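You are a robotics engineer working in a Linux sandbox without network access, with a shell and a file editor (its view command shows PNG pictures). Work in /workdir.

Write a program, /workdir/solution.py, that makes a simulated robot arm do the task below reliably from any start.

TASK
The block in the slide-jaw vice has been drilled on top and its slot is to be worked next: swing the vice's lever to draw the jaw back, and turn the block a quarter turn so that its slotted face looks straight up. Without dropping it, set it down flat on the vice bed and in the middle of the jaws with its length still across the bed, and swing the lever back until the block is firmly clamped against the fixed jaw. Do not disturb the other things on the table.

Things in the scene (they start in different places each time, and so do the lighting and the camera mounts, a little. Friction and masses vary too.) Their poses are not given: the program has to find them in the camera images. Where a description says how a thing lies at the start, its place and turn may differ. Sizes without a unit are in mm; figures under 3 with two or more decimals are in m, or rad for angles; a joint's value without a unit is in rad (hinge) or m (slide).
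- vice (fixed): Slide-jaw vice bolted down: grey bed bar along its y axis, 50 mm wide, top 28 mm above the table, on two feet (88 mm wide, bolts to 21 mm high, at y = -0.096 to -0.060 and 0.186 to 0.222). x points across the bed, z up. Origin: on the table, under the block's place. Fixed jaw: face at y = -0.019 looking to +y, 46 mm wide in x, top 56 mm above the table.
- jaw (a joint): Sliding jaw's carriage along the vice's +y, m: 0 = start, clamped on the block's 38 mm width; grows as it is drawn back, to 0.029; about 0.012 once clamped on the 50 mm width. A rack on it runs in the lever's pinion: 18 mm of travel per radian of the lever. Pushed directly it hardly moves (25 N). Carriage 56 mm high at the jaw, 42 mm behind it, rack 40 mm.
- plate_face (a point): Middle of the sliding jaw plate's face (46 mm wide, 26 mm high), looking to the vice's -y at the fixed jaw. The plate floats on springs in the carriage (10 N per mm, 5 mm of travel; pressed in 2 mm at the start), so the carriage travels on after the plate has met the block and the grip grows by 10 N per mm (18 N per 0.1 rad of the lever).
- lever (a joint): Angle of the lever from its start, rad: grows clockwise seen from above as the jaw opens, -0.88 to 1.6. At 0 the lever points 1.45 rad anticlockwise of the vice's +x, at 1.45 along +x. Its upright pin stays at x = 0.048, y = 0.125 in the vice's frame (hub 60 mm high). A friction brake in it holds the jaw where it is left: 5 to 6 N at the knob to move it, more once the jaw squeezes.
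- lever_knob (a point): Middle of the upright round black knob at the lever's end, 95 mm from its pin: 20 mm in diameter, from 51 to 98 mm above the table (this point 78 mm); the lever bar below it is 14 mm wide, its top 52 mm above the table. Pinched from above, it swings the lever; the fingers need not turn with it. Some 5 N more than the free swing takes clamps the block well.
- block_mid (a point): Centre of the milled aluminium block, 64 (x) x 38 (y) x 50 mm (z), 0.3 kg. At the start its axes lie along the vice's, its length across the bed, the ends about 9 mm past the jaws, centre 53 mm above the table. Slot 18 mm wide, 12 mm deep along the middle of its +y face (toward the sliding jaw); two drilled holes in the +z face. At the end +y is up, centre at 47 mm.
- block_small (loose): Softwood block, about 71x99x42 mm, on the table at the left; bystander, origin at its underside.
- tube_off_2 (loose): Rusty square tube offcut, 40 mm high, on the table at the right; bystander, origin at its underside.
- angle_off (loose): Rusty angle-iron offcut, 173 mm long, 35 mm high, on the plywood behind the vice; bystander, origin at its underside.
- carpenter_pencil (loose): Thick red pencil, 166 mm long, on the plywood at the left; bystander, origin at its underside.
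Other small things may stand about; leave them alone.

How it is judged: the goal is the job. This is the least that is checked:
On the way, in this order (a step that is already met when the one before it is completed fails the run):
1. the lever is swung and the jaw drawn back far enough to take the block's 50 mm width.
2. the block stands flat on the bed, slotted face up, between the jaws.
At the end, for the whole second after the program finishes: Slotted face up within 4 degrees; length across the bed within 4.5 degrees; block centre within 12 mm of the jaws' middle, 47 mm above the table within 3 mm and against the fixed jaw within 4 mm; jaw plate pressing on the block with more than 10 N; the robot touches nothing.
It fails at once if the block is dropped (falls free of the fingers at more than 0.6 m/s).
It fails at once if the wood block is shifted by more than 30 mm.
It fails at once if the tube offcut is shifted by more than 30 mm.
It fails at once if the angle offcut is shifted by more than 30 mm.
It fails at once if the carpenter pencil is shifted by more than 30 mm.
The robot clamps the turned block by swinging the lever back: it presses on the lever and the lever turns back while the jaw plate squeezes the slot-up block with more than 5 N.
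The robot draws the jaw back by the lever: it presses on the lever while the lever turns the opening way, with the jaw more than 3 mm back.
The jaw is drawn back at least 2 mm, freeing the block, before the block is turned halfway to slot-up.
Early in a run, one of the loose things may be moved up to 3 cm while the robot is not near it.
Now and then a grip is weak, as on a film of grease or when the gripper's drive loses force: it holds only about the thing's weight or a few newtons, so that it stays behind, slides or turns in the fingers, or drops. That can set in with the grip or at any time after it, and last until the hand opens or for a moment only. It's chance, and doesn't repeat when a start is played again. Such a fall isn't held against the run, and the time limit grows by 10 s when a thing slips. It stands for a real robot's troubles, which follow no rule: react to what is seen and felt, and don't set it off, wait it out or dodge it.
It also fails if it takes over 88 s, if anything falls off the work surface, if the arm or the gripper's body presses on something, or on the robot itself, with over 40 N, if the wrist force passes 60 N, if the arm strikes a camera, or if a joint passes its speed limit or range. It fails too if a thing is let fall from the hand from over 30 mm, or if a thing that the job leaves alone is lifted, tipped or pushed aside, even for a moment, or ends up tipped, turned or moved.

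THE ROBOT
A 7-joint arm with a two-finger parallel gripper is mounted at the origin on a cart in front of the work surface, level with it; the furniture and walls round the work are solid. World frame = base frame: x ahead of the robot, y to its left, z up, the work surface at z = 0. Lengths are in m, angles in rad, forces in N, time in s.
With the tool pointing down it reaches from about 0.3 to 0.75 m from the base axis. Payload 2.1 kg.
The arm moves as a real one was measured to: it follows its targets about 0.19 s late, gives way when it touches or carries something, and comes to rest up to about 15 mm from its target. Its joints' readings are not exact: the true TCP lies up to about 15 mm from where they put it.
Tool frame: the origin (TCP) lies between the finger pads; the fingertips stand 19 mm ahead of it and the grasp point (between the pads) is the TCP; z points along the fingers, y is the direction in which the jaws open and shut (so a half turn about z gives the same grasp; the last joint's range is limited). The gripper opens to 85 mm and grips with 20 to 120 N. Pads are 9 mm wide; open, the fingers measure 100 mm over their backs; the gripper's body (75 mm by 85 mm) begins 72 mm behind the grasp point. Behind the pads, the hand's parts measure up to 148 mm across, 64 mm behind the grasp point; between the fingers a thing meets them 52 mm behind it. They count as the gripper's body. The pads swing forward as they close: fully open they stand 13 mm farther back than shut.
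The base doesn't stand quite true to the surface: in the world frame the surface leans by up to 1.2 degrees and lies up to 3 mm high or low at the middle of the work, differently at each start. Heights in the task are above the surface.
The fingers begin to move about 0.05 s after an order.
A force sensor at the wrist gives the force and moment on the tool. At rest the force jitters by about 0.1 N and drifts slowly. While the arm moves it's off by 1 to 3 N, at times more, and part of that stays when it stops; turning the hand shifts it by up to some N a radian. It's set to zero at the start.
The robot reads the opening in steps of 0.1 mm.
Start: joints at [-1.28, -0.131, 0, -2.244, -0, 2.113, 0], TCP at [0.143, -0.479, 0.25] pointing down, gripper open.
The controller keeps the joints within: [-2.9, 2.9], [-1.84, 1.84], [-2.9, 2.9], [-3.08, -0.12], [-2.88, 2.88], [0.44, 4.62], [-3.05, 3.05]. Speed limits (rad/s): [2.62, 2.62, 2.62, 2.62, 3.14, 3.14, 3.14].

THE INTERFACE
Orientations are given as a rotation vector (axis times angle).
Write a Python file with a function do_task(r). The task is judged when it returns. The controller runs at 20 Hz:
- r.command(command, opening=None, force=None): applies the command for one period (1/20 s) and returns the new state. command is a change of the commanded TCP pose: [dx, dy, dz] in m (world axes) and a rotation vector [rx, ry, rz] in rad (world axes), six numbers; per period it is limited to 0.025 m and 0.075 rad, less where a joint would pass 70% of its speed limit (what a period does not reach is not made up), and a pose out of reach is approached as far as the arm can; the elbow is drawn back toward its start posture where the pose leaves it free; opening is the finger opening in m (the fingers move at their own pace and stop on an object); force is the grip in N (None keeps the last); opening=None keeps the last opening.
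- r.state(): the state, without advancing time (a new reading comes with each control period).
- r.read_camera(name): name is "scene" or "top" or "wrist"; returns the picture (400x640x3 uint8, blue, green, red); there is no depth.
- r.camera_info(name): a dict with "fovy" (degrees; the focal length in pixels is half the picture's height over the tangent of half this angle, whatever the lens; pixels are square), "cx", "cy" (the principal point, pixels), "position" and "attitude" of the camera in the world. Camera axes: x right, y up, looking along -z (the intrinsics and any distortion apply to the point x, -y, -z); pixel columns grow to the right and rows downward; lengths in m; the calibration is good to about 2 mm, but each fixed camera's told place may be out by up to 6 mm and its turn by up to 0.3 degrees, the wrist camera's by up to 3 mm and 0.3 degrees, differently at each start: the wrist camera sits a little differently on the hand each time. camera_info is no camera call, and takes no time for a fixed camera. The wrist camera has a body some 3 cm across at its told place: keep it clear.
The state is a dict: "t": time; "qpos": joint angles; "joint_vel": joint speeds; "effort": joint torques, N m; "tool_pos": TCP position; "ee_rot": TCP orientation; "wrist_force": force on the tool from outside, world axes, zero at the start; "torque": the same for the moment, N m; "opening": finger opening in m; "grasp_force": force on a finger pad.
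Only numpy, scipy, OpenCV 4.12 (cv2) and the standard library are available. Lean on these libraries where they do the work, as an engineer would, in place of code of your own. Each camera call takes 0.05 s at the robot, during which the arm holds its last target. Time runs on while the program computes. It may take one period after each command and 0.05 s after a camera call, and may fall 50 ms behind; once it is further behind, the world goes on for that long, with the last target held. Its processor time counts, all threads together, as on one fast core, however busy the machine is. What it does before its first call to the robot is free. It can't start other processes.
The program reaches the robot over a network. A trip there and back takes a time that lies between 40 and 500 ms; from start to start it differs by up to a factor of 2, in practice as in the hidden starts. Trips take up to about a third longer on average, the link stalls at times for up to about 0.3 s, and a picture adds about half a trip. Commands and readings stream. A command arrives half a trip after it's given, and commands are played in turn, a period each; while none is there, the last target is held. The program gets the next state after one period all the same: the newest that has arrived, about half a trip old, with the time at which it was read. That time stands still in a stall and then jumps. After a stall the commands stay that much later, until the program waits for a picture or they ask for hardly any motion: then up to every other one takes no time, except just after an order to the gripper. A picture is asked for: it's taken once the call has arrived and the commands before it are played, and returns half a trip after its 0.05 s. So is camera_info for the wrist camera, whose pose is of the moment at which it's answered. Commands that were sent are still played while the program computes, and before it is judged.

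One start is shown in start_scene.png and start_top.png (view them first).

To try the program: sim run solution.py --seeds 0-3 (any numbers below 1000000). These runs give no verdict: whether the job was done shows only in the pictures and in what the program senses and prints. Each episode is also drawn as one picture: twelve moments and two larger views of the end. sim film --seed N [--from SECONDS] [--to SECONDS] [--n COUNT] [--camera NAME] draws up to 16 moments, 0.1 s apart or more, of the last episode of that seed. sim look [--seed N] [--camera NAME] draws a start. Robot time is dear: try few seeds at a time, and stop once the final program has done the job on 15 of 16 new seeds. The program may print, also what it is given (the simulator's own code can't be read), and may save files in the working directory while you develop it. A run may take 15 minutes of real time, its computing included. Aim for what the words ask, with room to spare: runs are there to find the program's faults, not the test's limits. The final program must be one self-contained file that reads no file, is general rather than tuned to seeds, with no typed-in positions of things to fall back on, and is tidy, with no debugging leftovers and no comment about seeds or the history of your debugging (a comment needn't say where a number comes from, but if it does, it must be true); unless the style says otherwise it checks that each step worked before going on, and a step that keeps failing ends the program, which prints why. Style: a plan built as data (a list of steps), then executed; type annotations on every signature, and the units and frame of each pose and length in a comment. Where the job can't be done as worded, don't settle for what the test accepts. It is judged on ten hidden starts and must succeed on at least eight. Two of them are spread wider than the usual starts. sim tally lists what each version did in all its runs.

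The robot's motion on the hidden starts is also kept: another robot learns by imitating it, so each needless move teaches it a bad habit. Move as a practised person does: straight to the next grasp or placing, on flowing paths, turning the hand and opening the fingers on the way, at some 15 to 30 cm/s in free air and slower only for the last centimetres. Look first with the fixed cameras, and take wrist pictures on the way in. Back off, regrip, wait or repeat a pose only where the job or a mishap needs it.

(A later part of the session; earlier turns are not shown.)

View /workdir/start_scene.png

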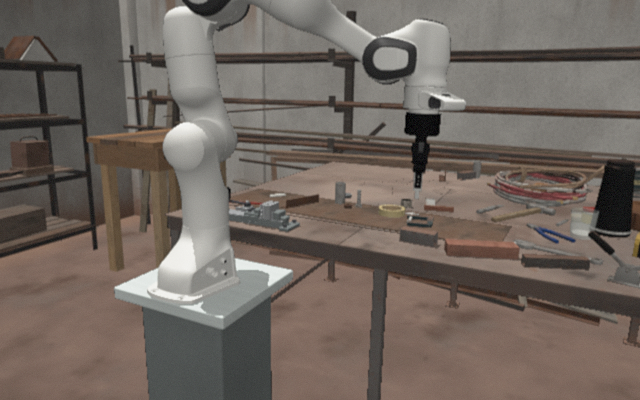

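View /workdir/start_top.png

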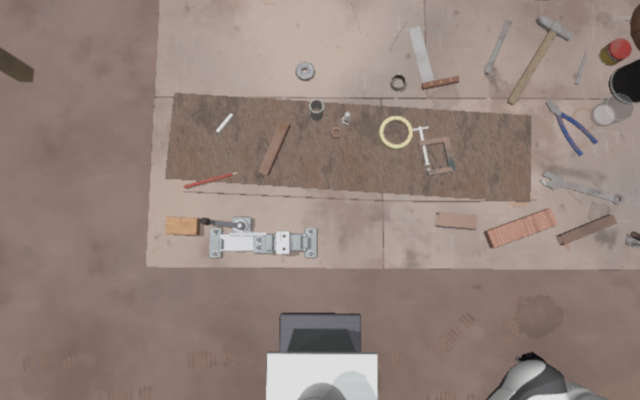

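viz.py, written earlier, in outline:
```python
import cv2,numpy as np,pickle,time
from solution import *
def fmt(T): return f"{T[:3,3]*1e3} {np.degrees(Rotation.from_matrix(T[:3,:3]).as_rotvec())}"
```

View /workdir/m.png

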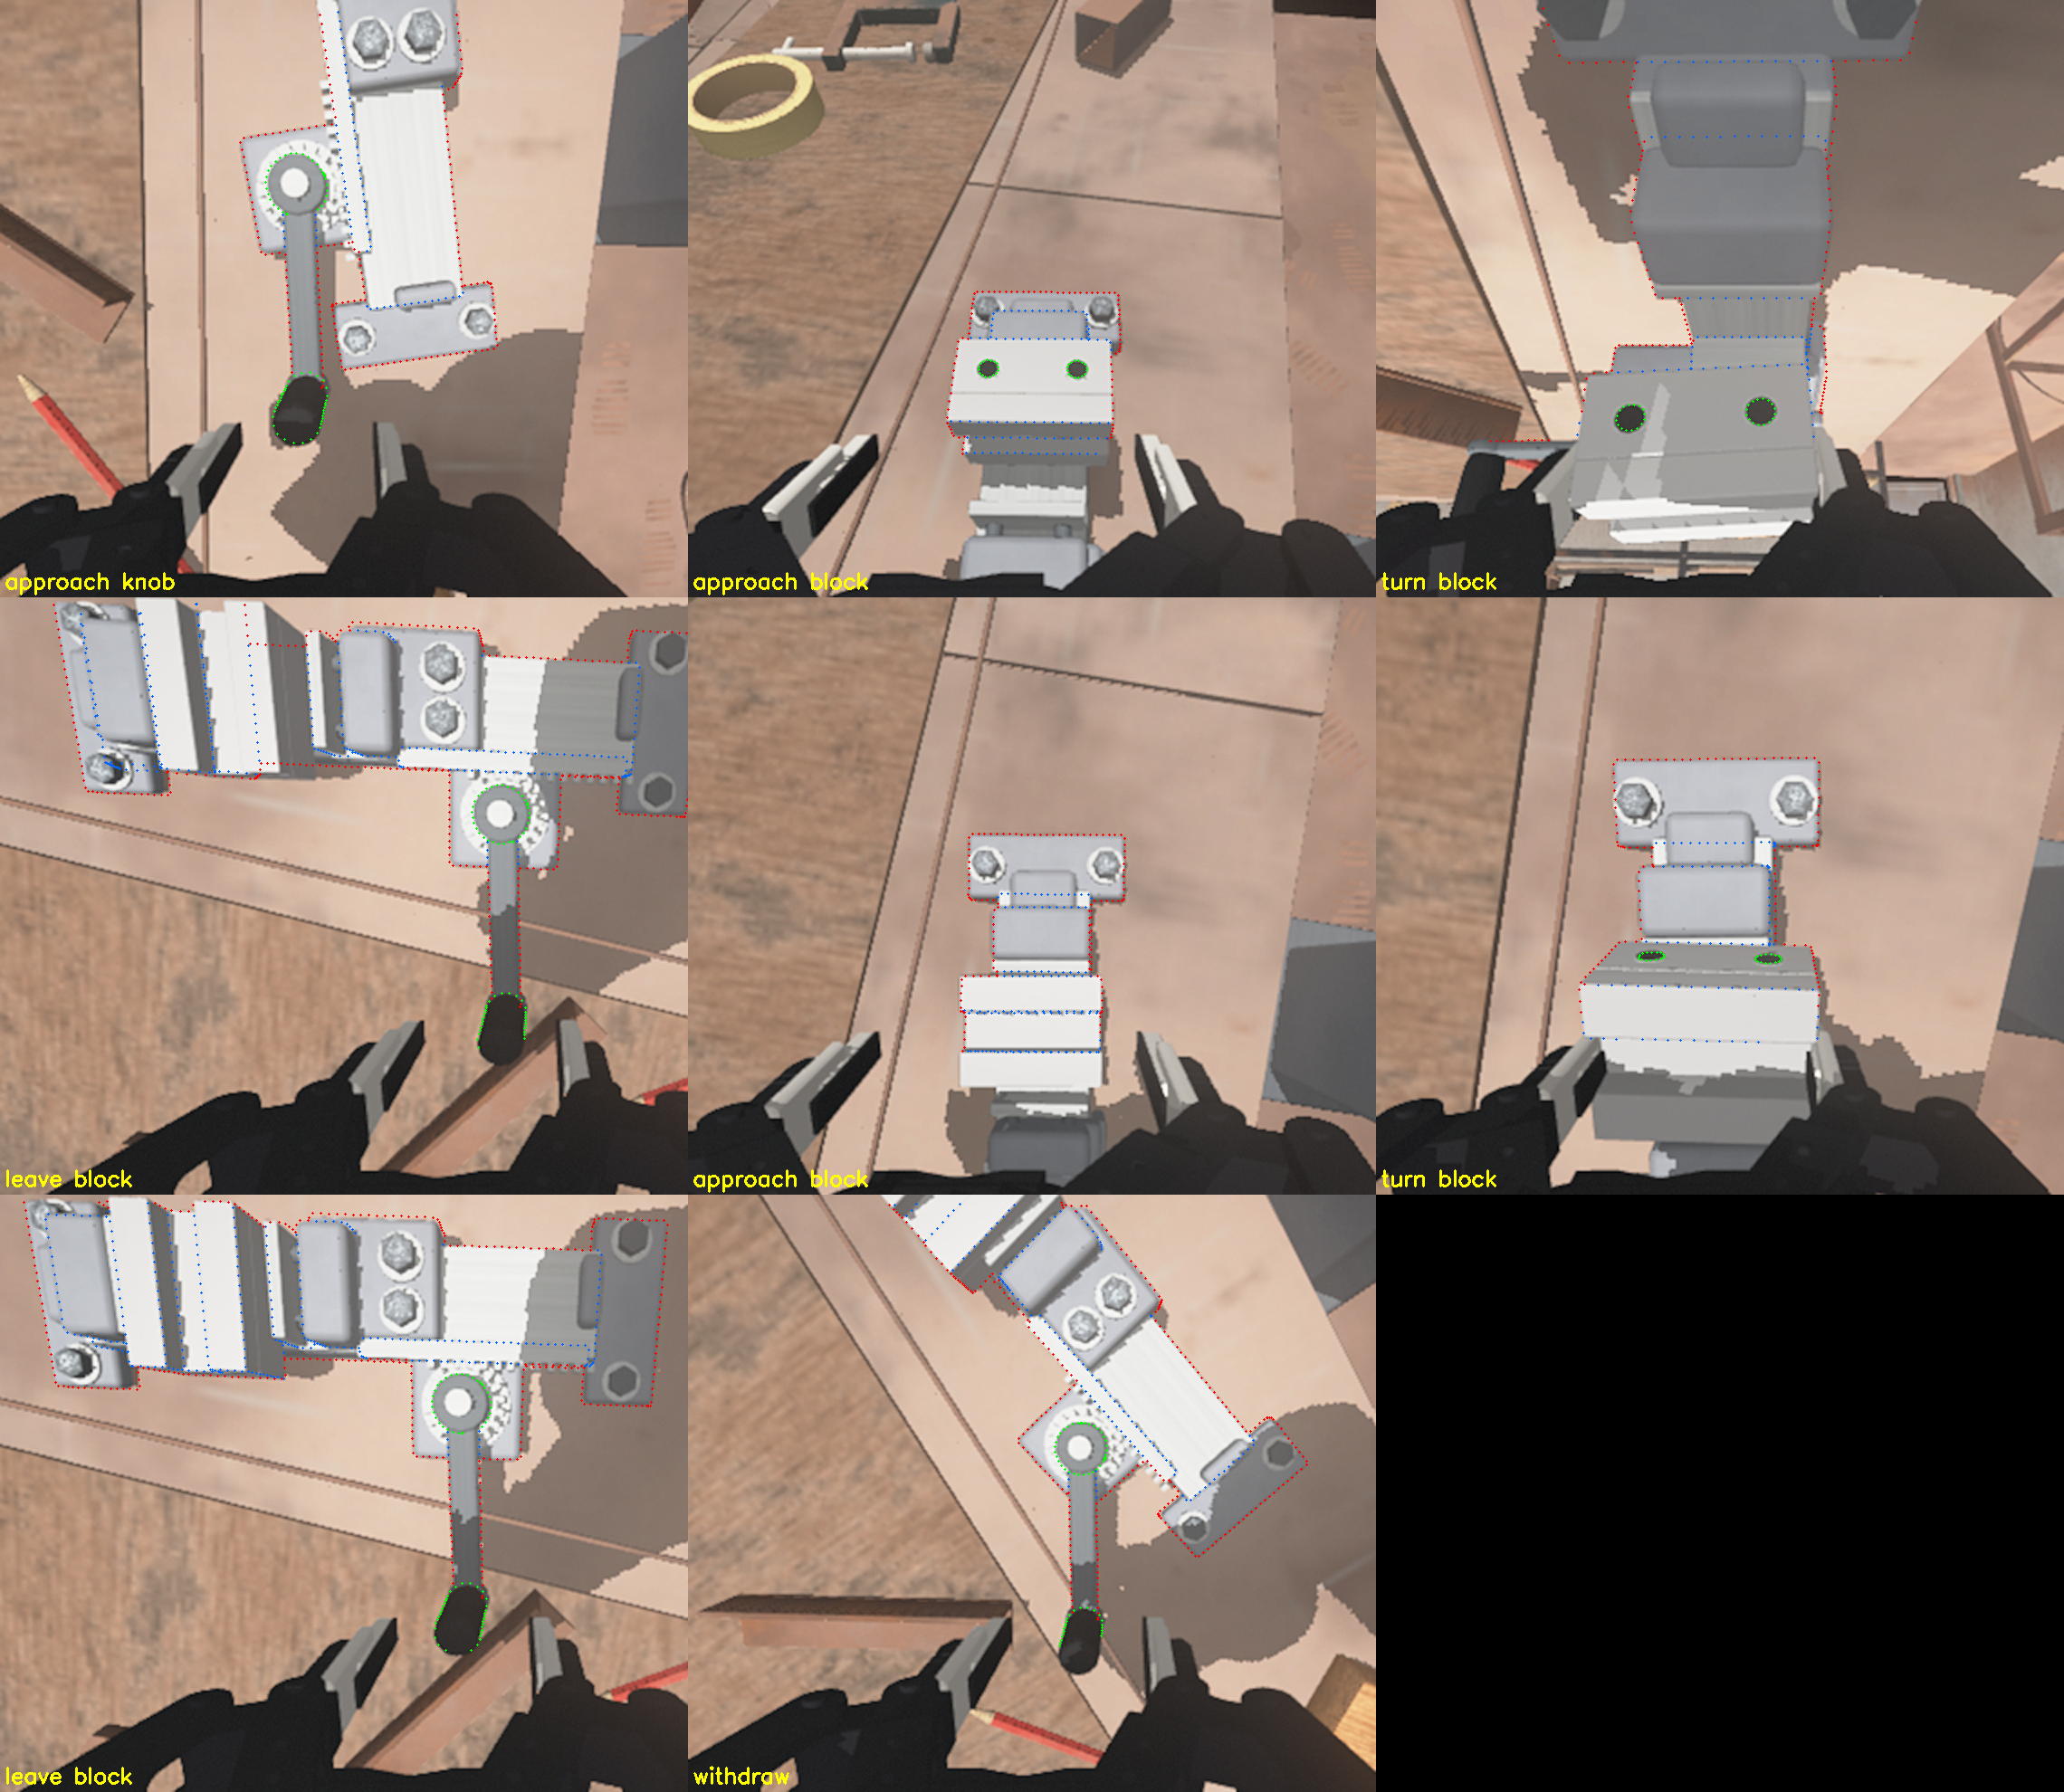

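```bash
cd /workdir; cat > lg.py <<'E'
import sys
from viz import *
D=pickle.load(open(sys.argv[1],'rb'));a,b,k=float(sys.argv[2]),float(sys.argv[3]),int(sys.argv[4])
V=D['pics'][int(sys.argv[5]) if len(sys.argv)>5 else 4]['vice'];I=np.linalg.inv(V);R=V[:3,:3]
for n,g,tr,s in [l for l in D['log'] if a<=l[3]['t']<=b][::k]:
    T=pose(s['tool_pos'],s['ee_rot'])
    print(f"{s['t']:.2f} {n[:9]:9} g{(I@g)[:3,3]*1e3} p{(I@T)[:3,3]*1e3} r{np.degrees(difference(T,g)[3:]@R)} tr{tr[:3]@R*1e3} F{s['wrist_force']@R} o{s['opening']*1e3:.1f} {s['grasp_force']:.0f} v{abs(s['joint_vel']).max():.2f}")
E
python3 lg.py data/a_467094.pkl 12.4 22.6 2; python3 lg.py data/a_467094.pkl 38 43.2 2 8;  sim film --seed 1 --from 19.2 --to 22.2 --n 16 --camera wrist
```

```text
12.57 grip bloc g[ 14.9  51.  100.4] p[ 11.6  50.5 104.1] r[ 0.  -0.3  0.9] tr[-3.3 -0.8  6.1] F[-0.8  2.6 -0.2] o85.0 0 v0.02
12.68 grip bloc g[14.2 49.6 98.8] p[ 11.6  50.6 104.1] r[ 0.  -0.3  0.8] tr[-2.3 -0.7  5.1] F[-0.7  2.8 -0.2] o85.0 0 v0.01
12.78 grip bloc g[12.1 45.2 93.4] p[ 11.7  50.5 104.1] r[ 0.  -0.4  0.8] tr[-1.5 -0.6  4.2] F[-1.   2.7 -0.3] o85.0 0 v0.02
12.88 grip bloc g[ 9.5 37.3 84.2] p[ 11.7  50.  104.1] r[-0.  -0.4  0.6] tr[-0.9 -0.6  3.2] F[-0.6  2.9 -0.4] o85.0 0 v0.03
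12.97 grip bloc g[ 7.5 27.6 73.7] p[ 11.   48.6 102.8] r[ 0.1 -0.5  0.5] tr[-0.7 -0.9  2.4] F[-0.4  3.1  0.2] o85.0 0 v0.10
13.07 grip bloc g[ 6.5 18.1 63.8] p[ 8.9 44.3 97.6] r[ 0.3 -0.5  0.2] tr[-0.6 -1.5  1.8] F[-0.6  3.7 -0. ] o85.0 0 v0.20
13.18 grip bloc g[ 6.2 11.  56.6] p[ 6.7 36.8 89.1] r[ 0.3 -0.5  0.1] tr[-0.5 -2.2  1.2] F[-0.6  3.9  0.3] o85.0 0 v0.27
13.28 grip bloc g[ 6.2  7.8 53.4] p[ 4.6 27.4 78.2] r[ 0.2 -0.4  0. ] tr[-0.2 -3.1  0.4] F[ 0.3  3.3 -0.8] o85.0 0 v0.28
13.38 grip bloc g[ 6.2  7.2 52.9] p[ 2.8 17.5 67.4] r[ 0.2 -0.3 -0.1] tr[ 0.5 -4.4 -0.8] F[-0.5  2.9 -1.1] o85.0 0 v0.23
13.47 grip bloc g[ 6.2  7.2 52.9] p[ 1.7  9.7 59. ] r[ 0.1 -0.1 -0.3] tr[ 1.6 -5.3 -2.3] F[-1.2  1.7 -1.1] o85.0 0 v0.15
13.57 grip bloc g[ 6.2  7.2 52.9] p[ 0.8  5.5 54. ] r[ 0.1  0.1 -0.3] tr[ 3.  -5.  -2.9] F[-0.9  1.7 -1.3] o85.0 0 v0.07
13.68 grip bloc g[ 6.2  7.2 52.9] p[ 0.5  4.3 51.9] r[ 0.1  0.2 -0.3] tr[ 4.6 -4.3 -2.7] F[-0.6  2.1 -1.2] o85.0 0 v0.03
13.78 grip bloc g[ 6.2  7.2 52.9] p[ 0.7  4.5 51.1] r[ 0.1  0.2 -0.2] tr[ 6.1 -3.5 -2.3] F[-0.4  2.6 -1.3] o85.0 0 v0.02
13.87 grip bloc g[ 6.2  7.2 52.9] p[ 1.   4.8 50.9] r[ 0.2  0.2 -0.1] tr[ 7.6 -2.8 -1.7] F[-0.4  2.8 -1.3] o85.0 0 v0.02
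13.97 grip bloc g[ 6.2  7.2 52.9] p[ 1.7  5.2 51. ] r[ 0.3  0.1 -0.1] tr[ 8.9 -2.3 -1.2] F[-0.6  2.7 -1.1] o85.0 0 v0.01
14.07 grip bloc g[ 6.2  7.2 52.9] p[ 2.9  5.4 51.5] r[ 0.3 -0.  -0.1] tr[ 9.9 -1.7 -0.7] F[-0.6  2.7 -1. ] o85.0 0 v0.03
14.17 grip bloc g[ 6.2  7.2 52.9] p[ 4.3  5.7 52. ] r[ 0.3 -0.2 -0.1] tr[10.6 -1.3 -0.5] F[-0.4  2.5 -0.2] o85.0 0 v0.03
14.28 grip bloc g[ 6.2  7.2 52.9] p[ 6.   6.  52.5] r[ 0.3 -0.3 -0. ] tr[10.6 -1.3 -0.5] F[-0.8  2.6 -0.6] o85.0 0 v0.04
14.38 grip bloc g[ 6.2  7.2 52.9] p[ 7.3  6.5 52.7] r[ 0.3 -0.4  0. ] tr[10.6 -1.3 -0.5] F[-1.1  2.4 -0.9] o76.6 0 v0.03
14.47 grip bloc g[ 6.2  7.2 52.9] p[ 8.5  7.4 53.2] r[ 0.2 -0.5  0.1] tr[10.6 -1.3 -0.5] F[-7.2  6.4  8.8] o62.4 80 v0.06
14.57 grip bloc g[ 6.2  7.2 52.9] p[ 9.9  9.1 53.4] r[ 0.2 -0.6  0.4] tr[10.6 -1.3 -0.5] F[-1.8  2.9  1.2] o62.1 100 v0.04
14.68 turn bloc g[ 6.2  7.8 53.7] p[ 9.9  8.9 53.4] r[ 0.2 -0.6  0.3] tr[ 9.6 -1.8 -0.6] F[-0.8  3.5 -0.5] o62.1 100 v0.01
14.78 turn bloc g[ 6.2 11.  57.5] p[ 9.9  8.9 53.4] r[ 0.2 -0.6  0.4] tr[ 8.6 -2.3 -0.7] F[-0.6  3.4 -0.9] o62.1 100 v0.01
14.88 turn bloc g[ 6.2 16.1 64.8] p[ 9.9  8.9 53.4] r[ 0.2 -0.6  0.4] tr[ 7.7 -2.6 -0.8] F[-0.3  2.9 -1.6] o62.1 100 v0.01
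14.97 turn bloc g[ 6.2 19.9 73.9] p[ 9.9  9.2 53.5] r[ 0.2 -0.6  0.4] tr[ 7.  -2.4 -0.3] F[-0.7  1.9 -3.1] o62.1 100 v0.01
15.07 turn bloc g[ 6.3 20.2 78.7] p[10.3 10.8 53.5] r[-5.  -0.6  0.6] tr[ 6.4 -1.7  0.7] F[-0.6  1.8 -4.6] o62.1 100 v0.05
15.18 turn bloc g[ 6.3 20.5 80.1] p[11.4 14.2 54.3] r[-11.5  -0.8   0.9] tr[ 5.9 -1.2  1.3] F[-0.8  2.5 -5.9] o62.1 100 v0.07
15.27 turn bloc g[ 6.3 20.7 81. ] p[11.6 18.2 56.2] r[-16.9  -0.7   0.6] tr[ 5.6 -1.   1.6] F[-2.2  4.  -6.1] o62.1 100 v0.49
15.38 turn bloc g[ 6.3 21.  81.7] p[14.8 24.2 58.9] r[-19.1  -0.3   0.3] tr[ 5.3 -1.1  1.9] F[ 0.1  2.9 -5.6] o62.1 100 v0.91
15.47 turn bloc g[ 6.3 21.2 82.2] p[17.9 24.5 62.5] r[-19.9   0.1  -0. ] tr[ 5.  -1.3  2.2] F[-0.6  2.3 -3.9] o62.1 100 v1.22
15.53 turn bloc g[ 6.3 21.5 82.7] p[18.7 22.4 64.7] r[-22.5   0.3  -0.2] tr[ 4.7 -1.5  2.4] F[-0.6  3.8 -4.2] o62.1 99 v1.38
15.68 turn bloc g[ 6.3 21.7 83. ] p[17.7 16.4 69.4] r[-19.6   0.9  -0.6] tr[ 4.4 -1.3  2.7] F[-1.   2.9 -4. ] o62.1 99 v1.68
15.78 turn bloc g[ 6.3 21.9 83.3] p[15.7 11.4 72.5] r[-20.4   1.1  -0.6] tr[ 4.2 -1.   3. ] F[-0.4  1.3 -5. ] o62.1 99 v1.32
15.88 turn bloc g[ 6.3 22.2 83.6] p[12.5 12.1 73.6] r[-21.5   1.5  -0.5] tr[ 4.  -0.7  3.3] F[-1.8  1.6 -3.6] o62.1 99 v1.66
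15.97 turn bloc g[ 6.3 22.4 83.8] p[11.2 16.  73.6] r[-21.4   1.3  -0.3] tr[ 3.8 -0.4  3.5] F[-0.7  1.9 -3. ] o62.1 99 v1.68
16.07 turn bloc g[ 6.3 22.7 84. ] p[ 8.2 17.6 72.7] r[-21.7   1.1  -0.2] tr[ 3.6 -0.2  3.8] F[-1.3  1.4 -4.7] o62.1 99 v1.61
16.18 turn bloc g[ 6.3 22.9 84.1] p[ 1.9 17.6 73.7] r[-21.9   1.3  -0.1] tr[ 3.7 -0.   4.1] F[-1.9  3.3 -3.3] o62.1 99 v1.41
16.27 turn bloc g[ 6.3 23.2 84.3] p[-3.3 17.4 76.9] r[-22.    1.4   0.1] tr[4.1 0.2 4.3] F[-0.5  2.7 -3.5] o62.1 99 v1.20
16.38 turn bloc g[ 6.3 23.3 84.3] p[-6.3 18.1 80.6] r[-20.5   1.4   0.3] tr[4.4 0.5 4.6] F[-1.1  1.2 -2.6] o62.1 99 v0.98
16.48 turn bloc g[ 6.3 23.4 84.4] p[-7.6 19.2 83.2] r[-16.1   1.4   0.4] tr[4.9 0.8 4.7] F[-1.7  1.6 -3.9] o62.1 99 v0.92
16.57 turn bloc g[ 6.3 23.4 84.4] p[-7.8 19.9 84.2] r[-10.2   1.4   0.4] tr[6.  1.5 4.7] F[-0.9  1.6 -3.3] o62.1 99 v0.80
16.68 turn bloc g[ 6.3 23.4 84.4] p[-6.5 18.6 82.4] r[-5.7  1.3  0.3] tr[7.7 2.7 5.1] F[-1.3  0.5 -3. ] o62.1 100 v0.48
16.77 turn bloc g[ 6.3 23.4 84.4] p[-4.3 16.4 78.5] r[-3.3  1.2  0.3] tr[9.7 4.  6.4] F[-0.7 -0.  -4. ] o62.1 100 v0.29
16.88 turn bloc g[ 6.3 23.4 84.4] p[-1.3 16.8 75.3] r[-2.2  1.1  0.3] tr[11.6  5.4  8.1] F[-1.   0.8 -4.2] o62.1 100 v0.16
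16.98 turn bloc g[ 6.3 23.4 84.4] p[ 2.2 20.1 74.6] r[-1.7  1.   0.4] tr[13.   6.5  9.7] F[-1.3  0.8 -3.3] o62.1 100 v0.11
17.07 turn bloc g[ 6.3 23.4 84.4] p[ 5.7 24.1 76. ] r[-1.2  0.7  0.6] tr[13.5  6.6 11.4] F[-0.8  1.3 -3.9] o62.1 100 v0.10
17.18 turn bloc g[ 6.3 23.4 84.4] p[ 8.6 27.1 78.3] r[-0.9  0.4  0.7] tr[13.   5.8 13.1] F[-0.1  2.1 -3.5] o62.1 100 v0.09
17.27 turn bloc g[ 6.3 23.4 84.4] p[10.7 28.7 80.7] r[-0.5  0.2  0.6] tr[11.9  4.4 14.3] F[-0.9  1.2 -3.1] o62.1 100 v0.08
17.37 turn bloc g[ 6.3 23.4 84.4] p[11.8 29.  82.3] r[-0.1  0.   0.5] tr[10.5  2.9 15. ] F[-0.4  1.  -4.1] o62.1 100 v0.09
17.48 turn bloc g[ 6.3 23.4 84.4] p[12.  28.2 83.7] r[ 0.2 -0.1  0.2] tr[ 8.9  1.6 15.2] F[-0.4  1.3 -3.2] o62.1 100 v0.10
17.86 set block g[ 6.2 23.3 84.3] p[10.4 21.7 86. ] r[ 0.9 -0.3 -0.4] tr[ 7.5  1.2 15. ] F[-0.3  1.5 -2.9] o62.1 100 v0.03
17.97 set block g[ 5.  21.7 83. ] p[10.3 21.3 86.1] r[ 0.7 -0.7 -0.2] tr[ 6.4  1.8 14.6] F[-0.6  1.6 -3.1] o62.1 100 v0.00
18.07 set block g[ 2.2 18.  79.9] p[10.4 21.7 86.2] r[ 0.3 -1.5  0.4] tr[ 5.4  2.3 14.1] F[-0.6  1.8 -3. ] o62.1 100 v0.01
18.16 set block g[ 0.  15.1 77.5] p[10.4 21.6 86.3] r[-0.  -2.1  0.8] tr[ 4.2  2.4 13.4] F[-0.5  1.6 -3. ] o62.1 100 v0.02
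18.27 set block g[-0.4 14.5 77.1] p[ 9.1 20.3 85.8] r[ 0.1 -2.1  0.7] tr[ 2.7  2.  12.2] F[-0.2  1.5 -2.7] o62.1 100 v0.06
18.37 set block g[-0.4 14.5 77.1] p[ 7.  17.8 84.1] r[ 0.4 -1.8  0.4] tr[ 1.   1.3 10.7] F[-0.6  1.1 -3.1] o62.1 100 v0.08
18.47 set block g[-0.4 14.5 77.1] p[ 5.  15.2 81.8] r[ 0.7 -1.5  0. ] tr[-0.7  0.9  9.2] F[-1.1  0.9 -3. ] o62.1 100 v0.06
18.57 set block g[-0.4 14.5 77.1] p[ 3.7 13.6 79.7] r[ 0.8 -1.3 -0.2] tr[-1.9  1.   8.3] F[-1.4  0.8 -3.2] o62.1 100 v0.04
18.66 set block g[-0.4 14.5 77.1] p[ 2.9 13.3 78.4] r[ 0.9 -1.2 -0.3] tr[-2.9  1.4  7.8] F[-0.6  0.8 -3.3] o62.1 100 v0.03
18.77 set block g[-0.4 14.5 77.1] p[ 2.2 13.9 77.4] r[ 1.1 -1.  -0.4] tr[-3.7  1.6  7.7] F[-0.6  1.2 -3.3] o62.1 100 v0.02
18.87 set block g[-0.4 14.5 77.1] p[ 1.5 14.9 76.9] r[ 1.1 -0.8 -0.4] tr[-4.3  1.5  7.7] F[-0.6  0.9 -2.9] o62.1 100 v0.05
18.97 set block g[-0.4 14.5 76.3] p[ 0.8 15.8 76.5] r[ 1.  -0.5 -0.3] tr[-4.7  1.2  7.8] F[-0.6  0.8 -3.3] o62.1 100 v0.07
19.06 set block g[-0.4 14.5 72.8] p[ 0.1 16.4 76.2] r[ 0.9 -0.2 -0.2] tr[-4.9  0.8  8. ] F[-0.9  0.8 -3.5] o62.1 100 v0.07
19.17 set block g[-0.4 14.5 67.5] p[-0.9 17.  75.8] r[ 0.7  0.2 -0. ] tr[-4.8  0.1  8.2] F[-1.1  0.6 -3. ] o62.1 100 v0.06
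19.27 set block g[-0.4 14.5 62.1] p[-1.8 17.1 75.3] r[0.5 0.4 0.2] tr[-4.6 -0.5  7.9] F[-0.4  0.7 -3.2] o62.1 100 v0.05
19.37 set block g[-0.4 14.5 56.6] p[-2.9 17.2 74.1] r[0.5 0.6 0.3] tr[-4.1 -1.1  6.7] F[-0.3  0.8 -3. ] o62.1 100 v0.04
19.47 set block g[-0.4 14.5 51.3] p[-3.8 16.8 71.1] r[0.4 0.7 0.4] tr[-3.4 -1.6  5.4] F[-1.   0.8 -2.9] o62.1 100 v0.08
19.57 set block g[-0.4 14.5 47.8] p[-4.1 16.2 65.9] r[0.2 0.9 0.2] tr[-2.6 -2.   4.1] F[-0.7  1.  -3.2] o62.1 100 v0.12
19.67 set block g[-0.4 14.5 47.1] p[-4.2 15.7 59.4] r[ 0.1  1.  -0.1] tr[-1.6 -2.3  2.6] F[-1.9  1.2 -2.9] o62.1 100 v0.14
19.77 set block g[-0.4 14.5 46.6] p[-4.4 15.6 52.8] r[-0.1  1.2 -0.3] tr[-0.6 -2.6  1.1] F[-0.4  0.5 -3.7] o62.1 100 v0.12
19.87 set block g[-0.4 14.5 44.7] p[-4.5 15.8 47.6] r[-0.1  1.4 -0.5] tr[ 0.6 -2.9  0.6] F[-0.6  0.8 -3.9] o62.1 100 v0.09
19.96 set block g[-0.4 14.5 42.3] p[-4.3 16.  44.6] r[-0.2  1.4 -0.7] tr[ 1.6 -3.3  1.1] F[-0.7  1.4 -3.2] o62.1 100 v0.07
20.07 set block g[-0.4 14.5 39.9] p[-3.6 15.9 44.1] r[-0.1  1.1 -0.6] tr[ 2.5 -3.7  1.4] F[-1.5  1.  -0.8] o62.1 100 v0.05
20.17 set block g[-0.4 14.5 37.5] p[-3.1 15.8 43.9] r[-0.1  0.8 -0.5] tr[ 3.3 -4.1  1.1] F[-1.4  1.5 -0.1] o62.1 100 v0.06
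20.27 set block g[-0.4 14.5 35.6] p[-2.8 15.8 43.9] r[-0.   0.5 -0.4] tr[ 3.9 -4.4  0.2] F[-1.5  1.2  1. ] o62.1 100 v0.04
20.36 set block g[-0.4 14.5 35.1] p[-2.7 15.8 43.9] r[ 0.1  0.3 -0.3] tr[ 4.5 -4.8 -1.4] F[-2.2  1.2  2.3] o62.1 100 v0.04
20.47 set block g[-0.4 14.5 35.1] p[-2.7 15.8 44. ] r[ 0.2  0.1 -0.2] tr[ 5.2 -5.1 -3. ] F[-2.2  0.9  3.6] o62.1 100 v0.04
20.56 leave blo g[-2.7 15.8 44. ] p[-2.4 15.8 44. ] r[ 0.3 -0.  -0.1] tr[ 7.2 -6.2 -3. ] F[-2.5  0.7  4.7] o62.1 100 v0.03
20.66 leave blo g[-2.7 15.8 44. ] p[-1.4 15.3 42.8] r[ 0.2 -0.3 -0.1] tr[ 7.2 -6.2 -3. ] F[-1.   0.2  0.5] o69.2 0 v0.08
20.77 leave blo g[-2.7 15.8 44.1] p[-0.1 15.6 42. ] r[ 0.2 -0.4 -0. ] tr[ 6.8 -6.1 -2.8] F[-1.   0.8  0.7] o84.4 0 v0.03
20.87 leave blo g[-2.6 15.6 45.8] p[ 1.  15.7 42.8] r[ 0.2 -0.6  0. ] tr[ 5.9 -6.1 -2.4] F[-1.   0.6  0.4] o85.0 0 v0.03
20.97 leave blo g[-2.4 14.9 52.2] p[ 1.6 15.6 43.3] r[ 0.3 -0.7  0.2] tr[ 4.8 -6.1 -2.2] F[-0.6  1.1  0.5] o85.0 0 v0.02
21.07 leave blo g[-0.7 14.5 65.9] p[ 1.9 15.3 43.6] r[ 0.8 -0.7  1.3] tr[ 3.9 -6.  -1.9] F[-0.8  1.1  0.6] o85.0 0 v0.02
21.17 leave blo g[ 5.  17.1 85.5] p[ 2.6 14.6 44.3] r[ 2.7 -1.   4.9] tr[ 3.4 -6.  -1.3] F[-0.6  1.1 -0.4] o85.0 0 v0.03
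21.27 leave blo g[ 13.3  23.1 100.9] p[ 4.4 13.1 47.7] r[ 5.4 -1.6 10.1] tr[ 3.1 -5.9 -1. ] F[-0.8  2.  -1.5] o85.0 0 v0.14
21.37 leave blo g[ 22.1  30.2 111.5] p[ 9.6 10.1 57.5] r[ 7.6 -2.  14.4] tr[ 2.9 -5.8 -0.8] F[-2.7  0.5 -2.6] o85.0 1 v0.52
21.47 leave blo g[ 30.9  37.7 119.4] p[19.7  8.  72.4] r[ 8.4 -2.6 16.7] tr[ 2.7 -5.5 -0.6] F[-0.7 -0.4  0.1] o85.0 0 v0.77
21.57 leave blo g[ 39.7  45.5 125.3] p[32.3 10.6 89.4] r[ 8.4 -3.5 17.6] tr[ 2.6 -5.3 -0.4] F[-1.5 -0.9  0.9] o85.0 0 v0.96
21.67 leave blo g[ 48.5  53.5 130.1] p[ 43.3  18.9 104. ] r[ 7.9 -4.2 18. ] tr[ 2.4 -5.  -0.1] F[-0.2  0.8  1.8] o85.0 0 v1.17
21.77 leave blo g[ 57.3  61.6 133.9] p[ 51.9  30.7 114.3] r[ 7.1 -4.7 18.3] tr[ 2.2 -4.8  0.1] F[-0.3  0.8  1.4] o85.0 0 v1.37
21.87 leave blo g[ 66.1  69.8 137. ] p[ 59.9  44.3 122.1] r[ 6.9 -5.5 18. ] tr[ 2.1 -4.5  0.3] F[-1.2  0.7  1.7] o85.0 0 v1.51
21.97 leave blo g[ 74.9  78.1 139.5] p[ 66.   56.5 127. ] r[ 6.5 -6.2 17.8] tr[ 1.9 -4.3  0.5] F[-1.4  1.6  0. ] o85.0 0 v1.86
22.07 leave blo g[ 83.7  86.5 141.5] p[ 70.9  66.7 130.4] r[ 6.  -6.5 18. ] tr[ 1.7 -4.2  0.7] F[1.1 1.5 0.4] o85.0 0 v2.05
22.16 leave blo g[ 92.6  95.  143. ] p[ 75.   74.7 133. ] r[ 5.6 -7.2 19.3] tr[ 1.6 -4.1  0.9] F[0.7 2.3 0.4] o85.0 0 v2.07
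22.27 leave blo g[101.4 103.5 144.2] p[ 77.5  82.6 134.6] r[ 4.7 -7.4 20.1] tr[ 1.8 -4.   1.2] F[ 1.2  2.  -0.1] o85.0 0 v2.06
22.37 leave blo g[110.  111.9 145.1] p[ 81.8  89.1 137.9] r[ 3.8 -8.3 20.9] tr[ 2.1 -3.8  1.4] F[-1.1  1.8  0.2] o85.0 0 v2.06
22.47 leave blo g[117.6 119.4 145.6] p[ 86.5  97.5 142.5] r[ 3.  -8.7 20.6] tr[ 2.3 -3.6  1.5] F[0.1 1.3 1.1] o85.0 0 v2.06
22.57 leave blo g[123.3 124.9 145.9] p[ 91.9 107.  146.9] r[ 2.5 -8.  17.7] tr[ 2.7 -3.4  1.4] F[0.9 2.6 0.4] o85.0 0 v1.95
38.26 grip knob g[122.7 136.2 145.6] p[126.1 135.  144.9] r[-0.6  0.5 -0.9] tr[ 7.4 -2.   2.8] F[0.9 1.8 0.1] o46.0 0 v0.00
38.36 grip knob g[124.  135.7 144. ] p[126.1 134.9 144.9] r[-0.6  0.5 -0.8] tr[ 6.4 -1.7  3. ] F[0.9 1.7 0.3] o46.0 0 v0.00
38.45 grip knob g[128.  134.2 138.4] p[126.1 134.9 144.9] r[-0.6  0.5 -0.7] tr[ 5.5 -1.3  3.2] F[0.9 1.7 0.2] o46.0 0 v0.00
38.56 grip knob g[133.6 132.1 128.3] p[126.1 134.9 144.8] r[-0.5  0.4 -0.6] tr[ 5.  -1.1  3.2] F[1.  2.  0.3] o46.0 0 v0.00
38.66 grip knob g[138.4 130.3 115.4] p[125.8 134.3 143.7] r[-0.4  0.5 -0.5] tr[ 5.1 -1.1  2.7] F[0.9 2.1 1. ] o46.0 0 v0.04
38.76 grip knob g[141.4 129.2 102. ] p[125.3 132.7 139.2] r[-0.4  0.8 -0.4] tr[ 5.7 -1.2  2. ] F[0.6 1.5 1.8] o46.0 0 v0.13
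38.86 grip knob g[142.6 128.7  90.3] p[127.1 130.3 130.5] r[-0.4  0.9 -0.4] tr[ 6.3 -1.1  1.4] F[0.4 1.3 0.3] o46.0 0 v0.23
38.96 grip knob g[142.9 128.6  83.3] p[130.2 128.1 117.7] r[-0.5  0.9 -0.5] tr[ 7.1 -0.9  0.7] F[0.5 2.  0.5] o46.0 0 v0.29
39.06 grip knob g[142.9 128.6  81.1] p[133.  126.5 102.8] r[-0.5  0.9 -0.5] tr[ 8.3 -0.5 -0.3] F[ 0.1  2.3 -0.9] o46.0 0 v0.29
39.15 grip knob g[142.9 128.6  81. ] p[134.8 125.8  90.2] r[-0.5  1.  -0.4] tr[ 9.9  0.2 -1.8] F[ 0.2  1.4 -0.5] o46.0 0 v0.23
39.25 grip knob g[142.9 128.6  81. ] p[136.3 126.   80.6] r[-0.5  1.  -0.4] tr[11.7  1.  -2. ] F[ 0.6  2.  -0.5] o46.0 0 v0.15
39.36 grip knob g[142.9 128.6  81. ] p[138.3 126.8  76.3] r[-0.5  0.9 -0.2] tr[13.1  1.6 -0.8] F[ 0.5  2.  -0.5] o46.0 0 v0.06
39.46 grip knob g[142.9 128.6  81. ] p[140.4 127.6  76. ] r[-0.4  0.6 -0.1] tr[14.   1.9  0.6] F[ 0.6  2.4 -0.1] o46.0 0 v0.03
39.56 grip knob g[142.9 128.6  81. ] p[142.6 128.3  77.2] r[-0.3  0.3 -0. ] tr[14.2  2.   1.7] F[0.3 1.4 0.5] o46.0 0 v0.03
39.66 grip knob g[142.9 128.6  81. ] p[144.5 128.8  78.7] r[-0.2  0.   0.1] tr[14.2  2.   1.7] F[0.8 1.6 0.1] o46.0 0 v0.03
39.76 grip knob g[142.9 128.6  81. ] p[146.  129.   79.8] r[-0.1 -0.2  0.1] tr[14.2  2.   1.7] F[0.7 1.9 0.5] o37.6 0 v0.02
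39.85 grip knob g[142.9 128.6  81. ] p[146.7 129.   80.5] r[-0.1 -0.3  0.2] tr[14.2  2.   1.7] F[ 0.3  1.7 -0.1] o23.8 0 v0.01
39.85 grip knob g[142.9 128.6  81. ] p[146.7 129.   80.5] r[-0.1 -0.3  0.2] tr[14.2  2.   1.7] F[ 0.3  1.7 -0.1] o23.8 0 v0.01
40.06 grip knob g[142.9 128.6  81. ] p[146.9 129.4  80.8] r[ 0.  -0.3  0.2] tr[14.2  2.   1.7] F[-3.6  1.6  2.8] o17.4 51 v0.01
40.16 clamp     g[142.9 128.8  81. ] p[146.9 129.4  80.8] r[ 0.  -0.3  0.1] tr[13.5  1.9  1.9] F[-3.5  1.5  3.3] o17.4 51 v0.00
40.26 clamp     g[142.8 131.3  81. ] p[146.9 129.4  80.8] r[ 0.1 -0.3 -1.4] tr[12.   1.7  2.3] F[-3.7  1.5  3.2] o17.4 51 v0.00
40.36 clamp     g[142.1 138.   81. ] p[146.9 129.4  80.8] r[ 0.1 -0.3 -5.5] tr[10.8  1.5  2.6] F[-3.8  1.1  3.2] o17.4 51 v0.01
40.46 clamp     g[140.4 146.9  81. ] p[146.9 129.5  80.8] r[  0.1  -0.3 -10.8] tr[10.2  1.6  2.8] F[-3.6  0.2  3.5] o17.4 51 v0.09
40.56 clamp     g[137.9 155.8  81. ] p[146.9 129.9  80.8] r[  0.2  -0.3 -15.3] tr[9.9 1.9 2.9] F[-3.3 -0.8  3.4] o17.4 52 v0.27
40.66 clamp     g[134.5 164.3  81. ] p[146.7 134.2  80.8] r[  0.4  -0.2 -18.1] tr[9.7 2.3 3. ] F[-0.8 -0.6  2.1] o17.4 52 v0.50
40.76 clamp     g[130.2 172.5  81. ] p[146.2 142.4  81. ] r[  0.4  -0.2 -19.3] tr[9.4 2.6 3.1] F[-3.4  0.3  4.9] o17.4 52 v0.65
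40.85 clamp     g[125.8 179.6  81. ] p[144.8 150.7  81.1] r[  0.3  -0.1 -19.5] tr[9.2 3.  3.1] F[-5.4 -0.5  4.9] o17.4 51 v0.72
40.96 clamp     g[123.  183.3  81. ] p[142.3 160.4  81.3] r[  0.3   0.  -16.4] tr[8.9 3.4 3.3] F[-4.4 -0.5  5.8] o17.4 51 v0.75
41.06 clamp     g[122.5 184.   81. ] p[139.1 169.1  81.5] r[  0.3   0.2 -11.6] tr[8.3 4.2 3.4] F[-3.1  1.4  5. ] o17.4 51 v0.73
41.16 clamp     g[122.1 184.4  81. ] p[135.5 176.7  81.7] r[ 0.3  0.3 -7. ] tr[7.3 5.3 3.6] F[-2.2  0.7  3.5] o17.4 51 v0.57
41.26 clamp     g[120.9 185.9  81. ] p[132.6 181.8  81.8] r[ 0.3  0.5 -4.9] tr[5.8 5.8 3.7] F[-2.2  0.5  2.5] o17.4 51 v0.34
41.36 clamp     g[119.3 187.8  81. ] p[131.2 184.   81.8] r[ 0.3  0.5 -4.8] tr[4.3 5.7 3.8] F[-1.5  1.1  2.8] o17.4 52 v0.19
41.45 clamp     g[117.6 189.7  81. ] p[130.4 185.3  81.8] r[ 0.4  0.6 -5.3] tr[2.9 5.6 3.9] F[-2.4  1.1  3.6] o17.4 52 v0.18
41.56 clamp     g[115.9 191.5  81. ] p[129.  187.4  81.9] r[ 0.4  0.5 -5.2] tr[1.6 5.6 4. ] F[-1.5  1.3  3.3] o17.4 52 v0.23
41.65 clamp     g[114.1 193.2  81. ] p[127.4 189.7  81.9] r[ 0.4  0.4 -5.2] tr[0.3 5.5 3.9] F[-1.5  2.2  1.7] o17.4 52 v0.25
41.75 clamp     g[112.3 194.9  81. ] p[125.4 192.3  82. ] r[ 0.5  0.3 -4.9] tr[-1.   5.3  4. ] F[-0.4  1.9  2.7] o17.4 52 v0.26
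41.86 clamp     g[110.4 196.6  81. ] p[123.5 194.8  82.1] r[ 0.5  0.1 -4.4] tr[-2.4  4.9  3.9] F[-0.1  1.7  2. ] o17.4 52 v0.26
41.96 clamp     g[108.9 197.9  81. ] p[121.7 196.8  82.1] r[ 0.6 -0.1 -3.8] tr[-3.7  4.6  3.8] F[1.3 2.5 1.9] o17.4 52 v0.26
42.06 clamp     g[108.5 198.2  81. ] p[120.  198.8  82.2] r[ 0.6 -0.3 -2.4] tr[-5.3  4.2  3.7] F[2.1 2.3 2.3] o17.4 52 v0.27
42.15 clamp     g[108.5 198.2  81. ] p[118.5 200.5  82.2] r[ 0.6 -0.5 -0.8] tr[-7.   3.7  3.6] F[3.6 2.3 1. ] o17.4 51 v0.26
42.26 clamp     g[112.1 195.1  81. ] p[117.  202.1  82.3] r[ 0.6 -0.7  3.6] tr[-1.5 -1.8  3.5] F[4.2 2.4 2.2] o17.4 52 v0.17
42.35 clamp     g[112.1 195.1  81. ] p[116.1 203.   82.3] r[ 0.6 -0.8  4.4] tr[-1.5 -1.8  3.5] F[5.2 2.8 1. ] o17.4 52 v0.10
42.46 clamp     g[112.1 195.1  81. ] p[114.6 203.5  81.5] r[ 0.6 -0.8  5.2] tr[-1.5 -1.8  3.5] F[-0.2  2.6  0.3] o24.5 0 v0.07
42.56 clamp     g[112.1 195.1  81. ] p[112.8 200.3  79.3] r[ 0.4 -0.5  5. ] tr[-1.5 -1.8  3.5] F[-0.2  3.2 -0. ] o39.6 0 v0.07
42.66 withdraw  g[112.1 195.1  81.5] p[112.9 195.8  78.6] r[ 0.2 -0.4  4.7] tr[-1.7 -2.3  4.1] F[-0.4  2.3  0.4] o46.0 0 v0.06
42.76 withdraw  g[112.1 195.1  84.8] p[113.2 193.3  78.5] r[ 0.1 -0.4  4.6] tr[-2.  -2.   4.8] F[-0.2  1.7  0.1] o46.0 0 v0.03
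42.86 withdraw  g[111.9 194.9  93.8] p[113.3 192.7  78.4] r[-0.  -0.4  4.5] tr[-2.3 -1.4  5.5] F[-0.5  1.7 -0. ] o46.0 0 v0.03
42.95 withdraw  g[111.2 194.2 109.6] p[113.3 192.7  78.4] r[-0.1 -0.5  4.6] tr[-2.5 -1.   6.4] F[-0.4  2.  -0.2] o46.0 0 v0.04
43.06 withdraw  g[109.  191.8 130.3] p[113.4 192.7  79.8] r[-0.2 -0.5  4.6] tr[-2.7 -0.7  7. ] F[-0.4  1.7 -0.6] o46.0 0 v0.06
43.16 withdraw  g[104.6 186.9 150.2] p[112.5 192.2  84.9] r[-0.4 -0.4  4.6] tr[-2.7 -0.6  7.3] F[-0.4  2.3 -0.6] o46.0 0 v0.18
picture: /workdir/pics/part_0_1.png
```

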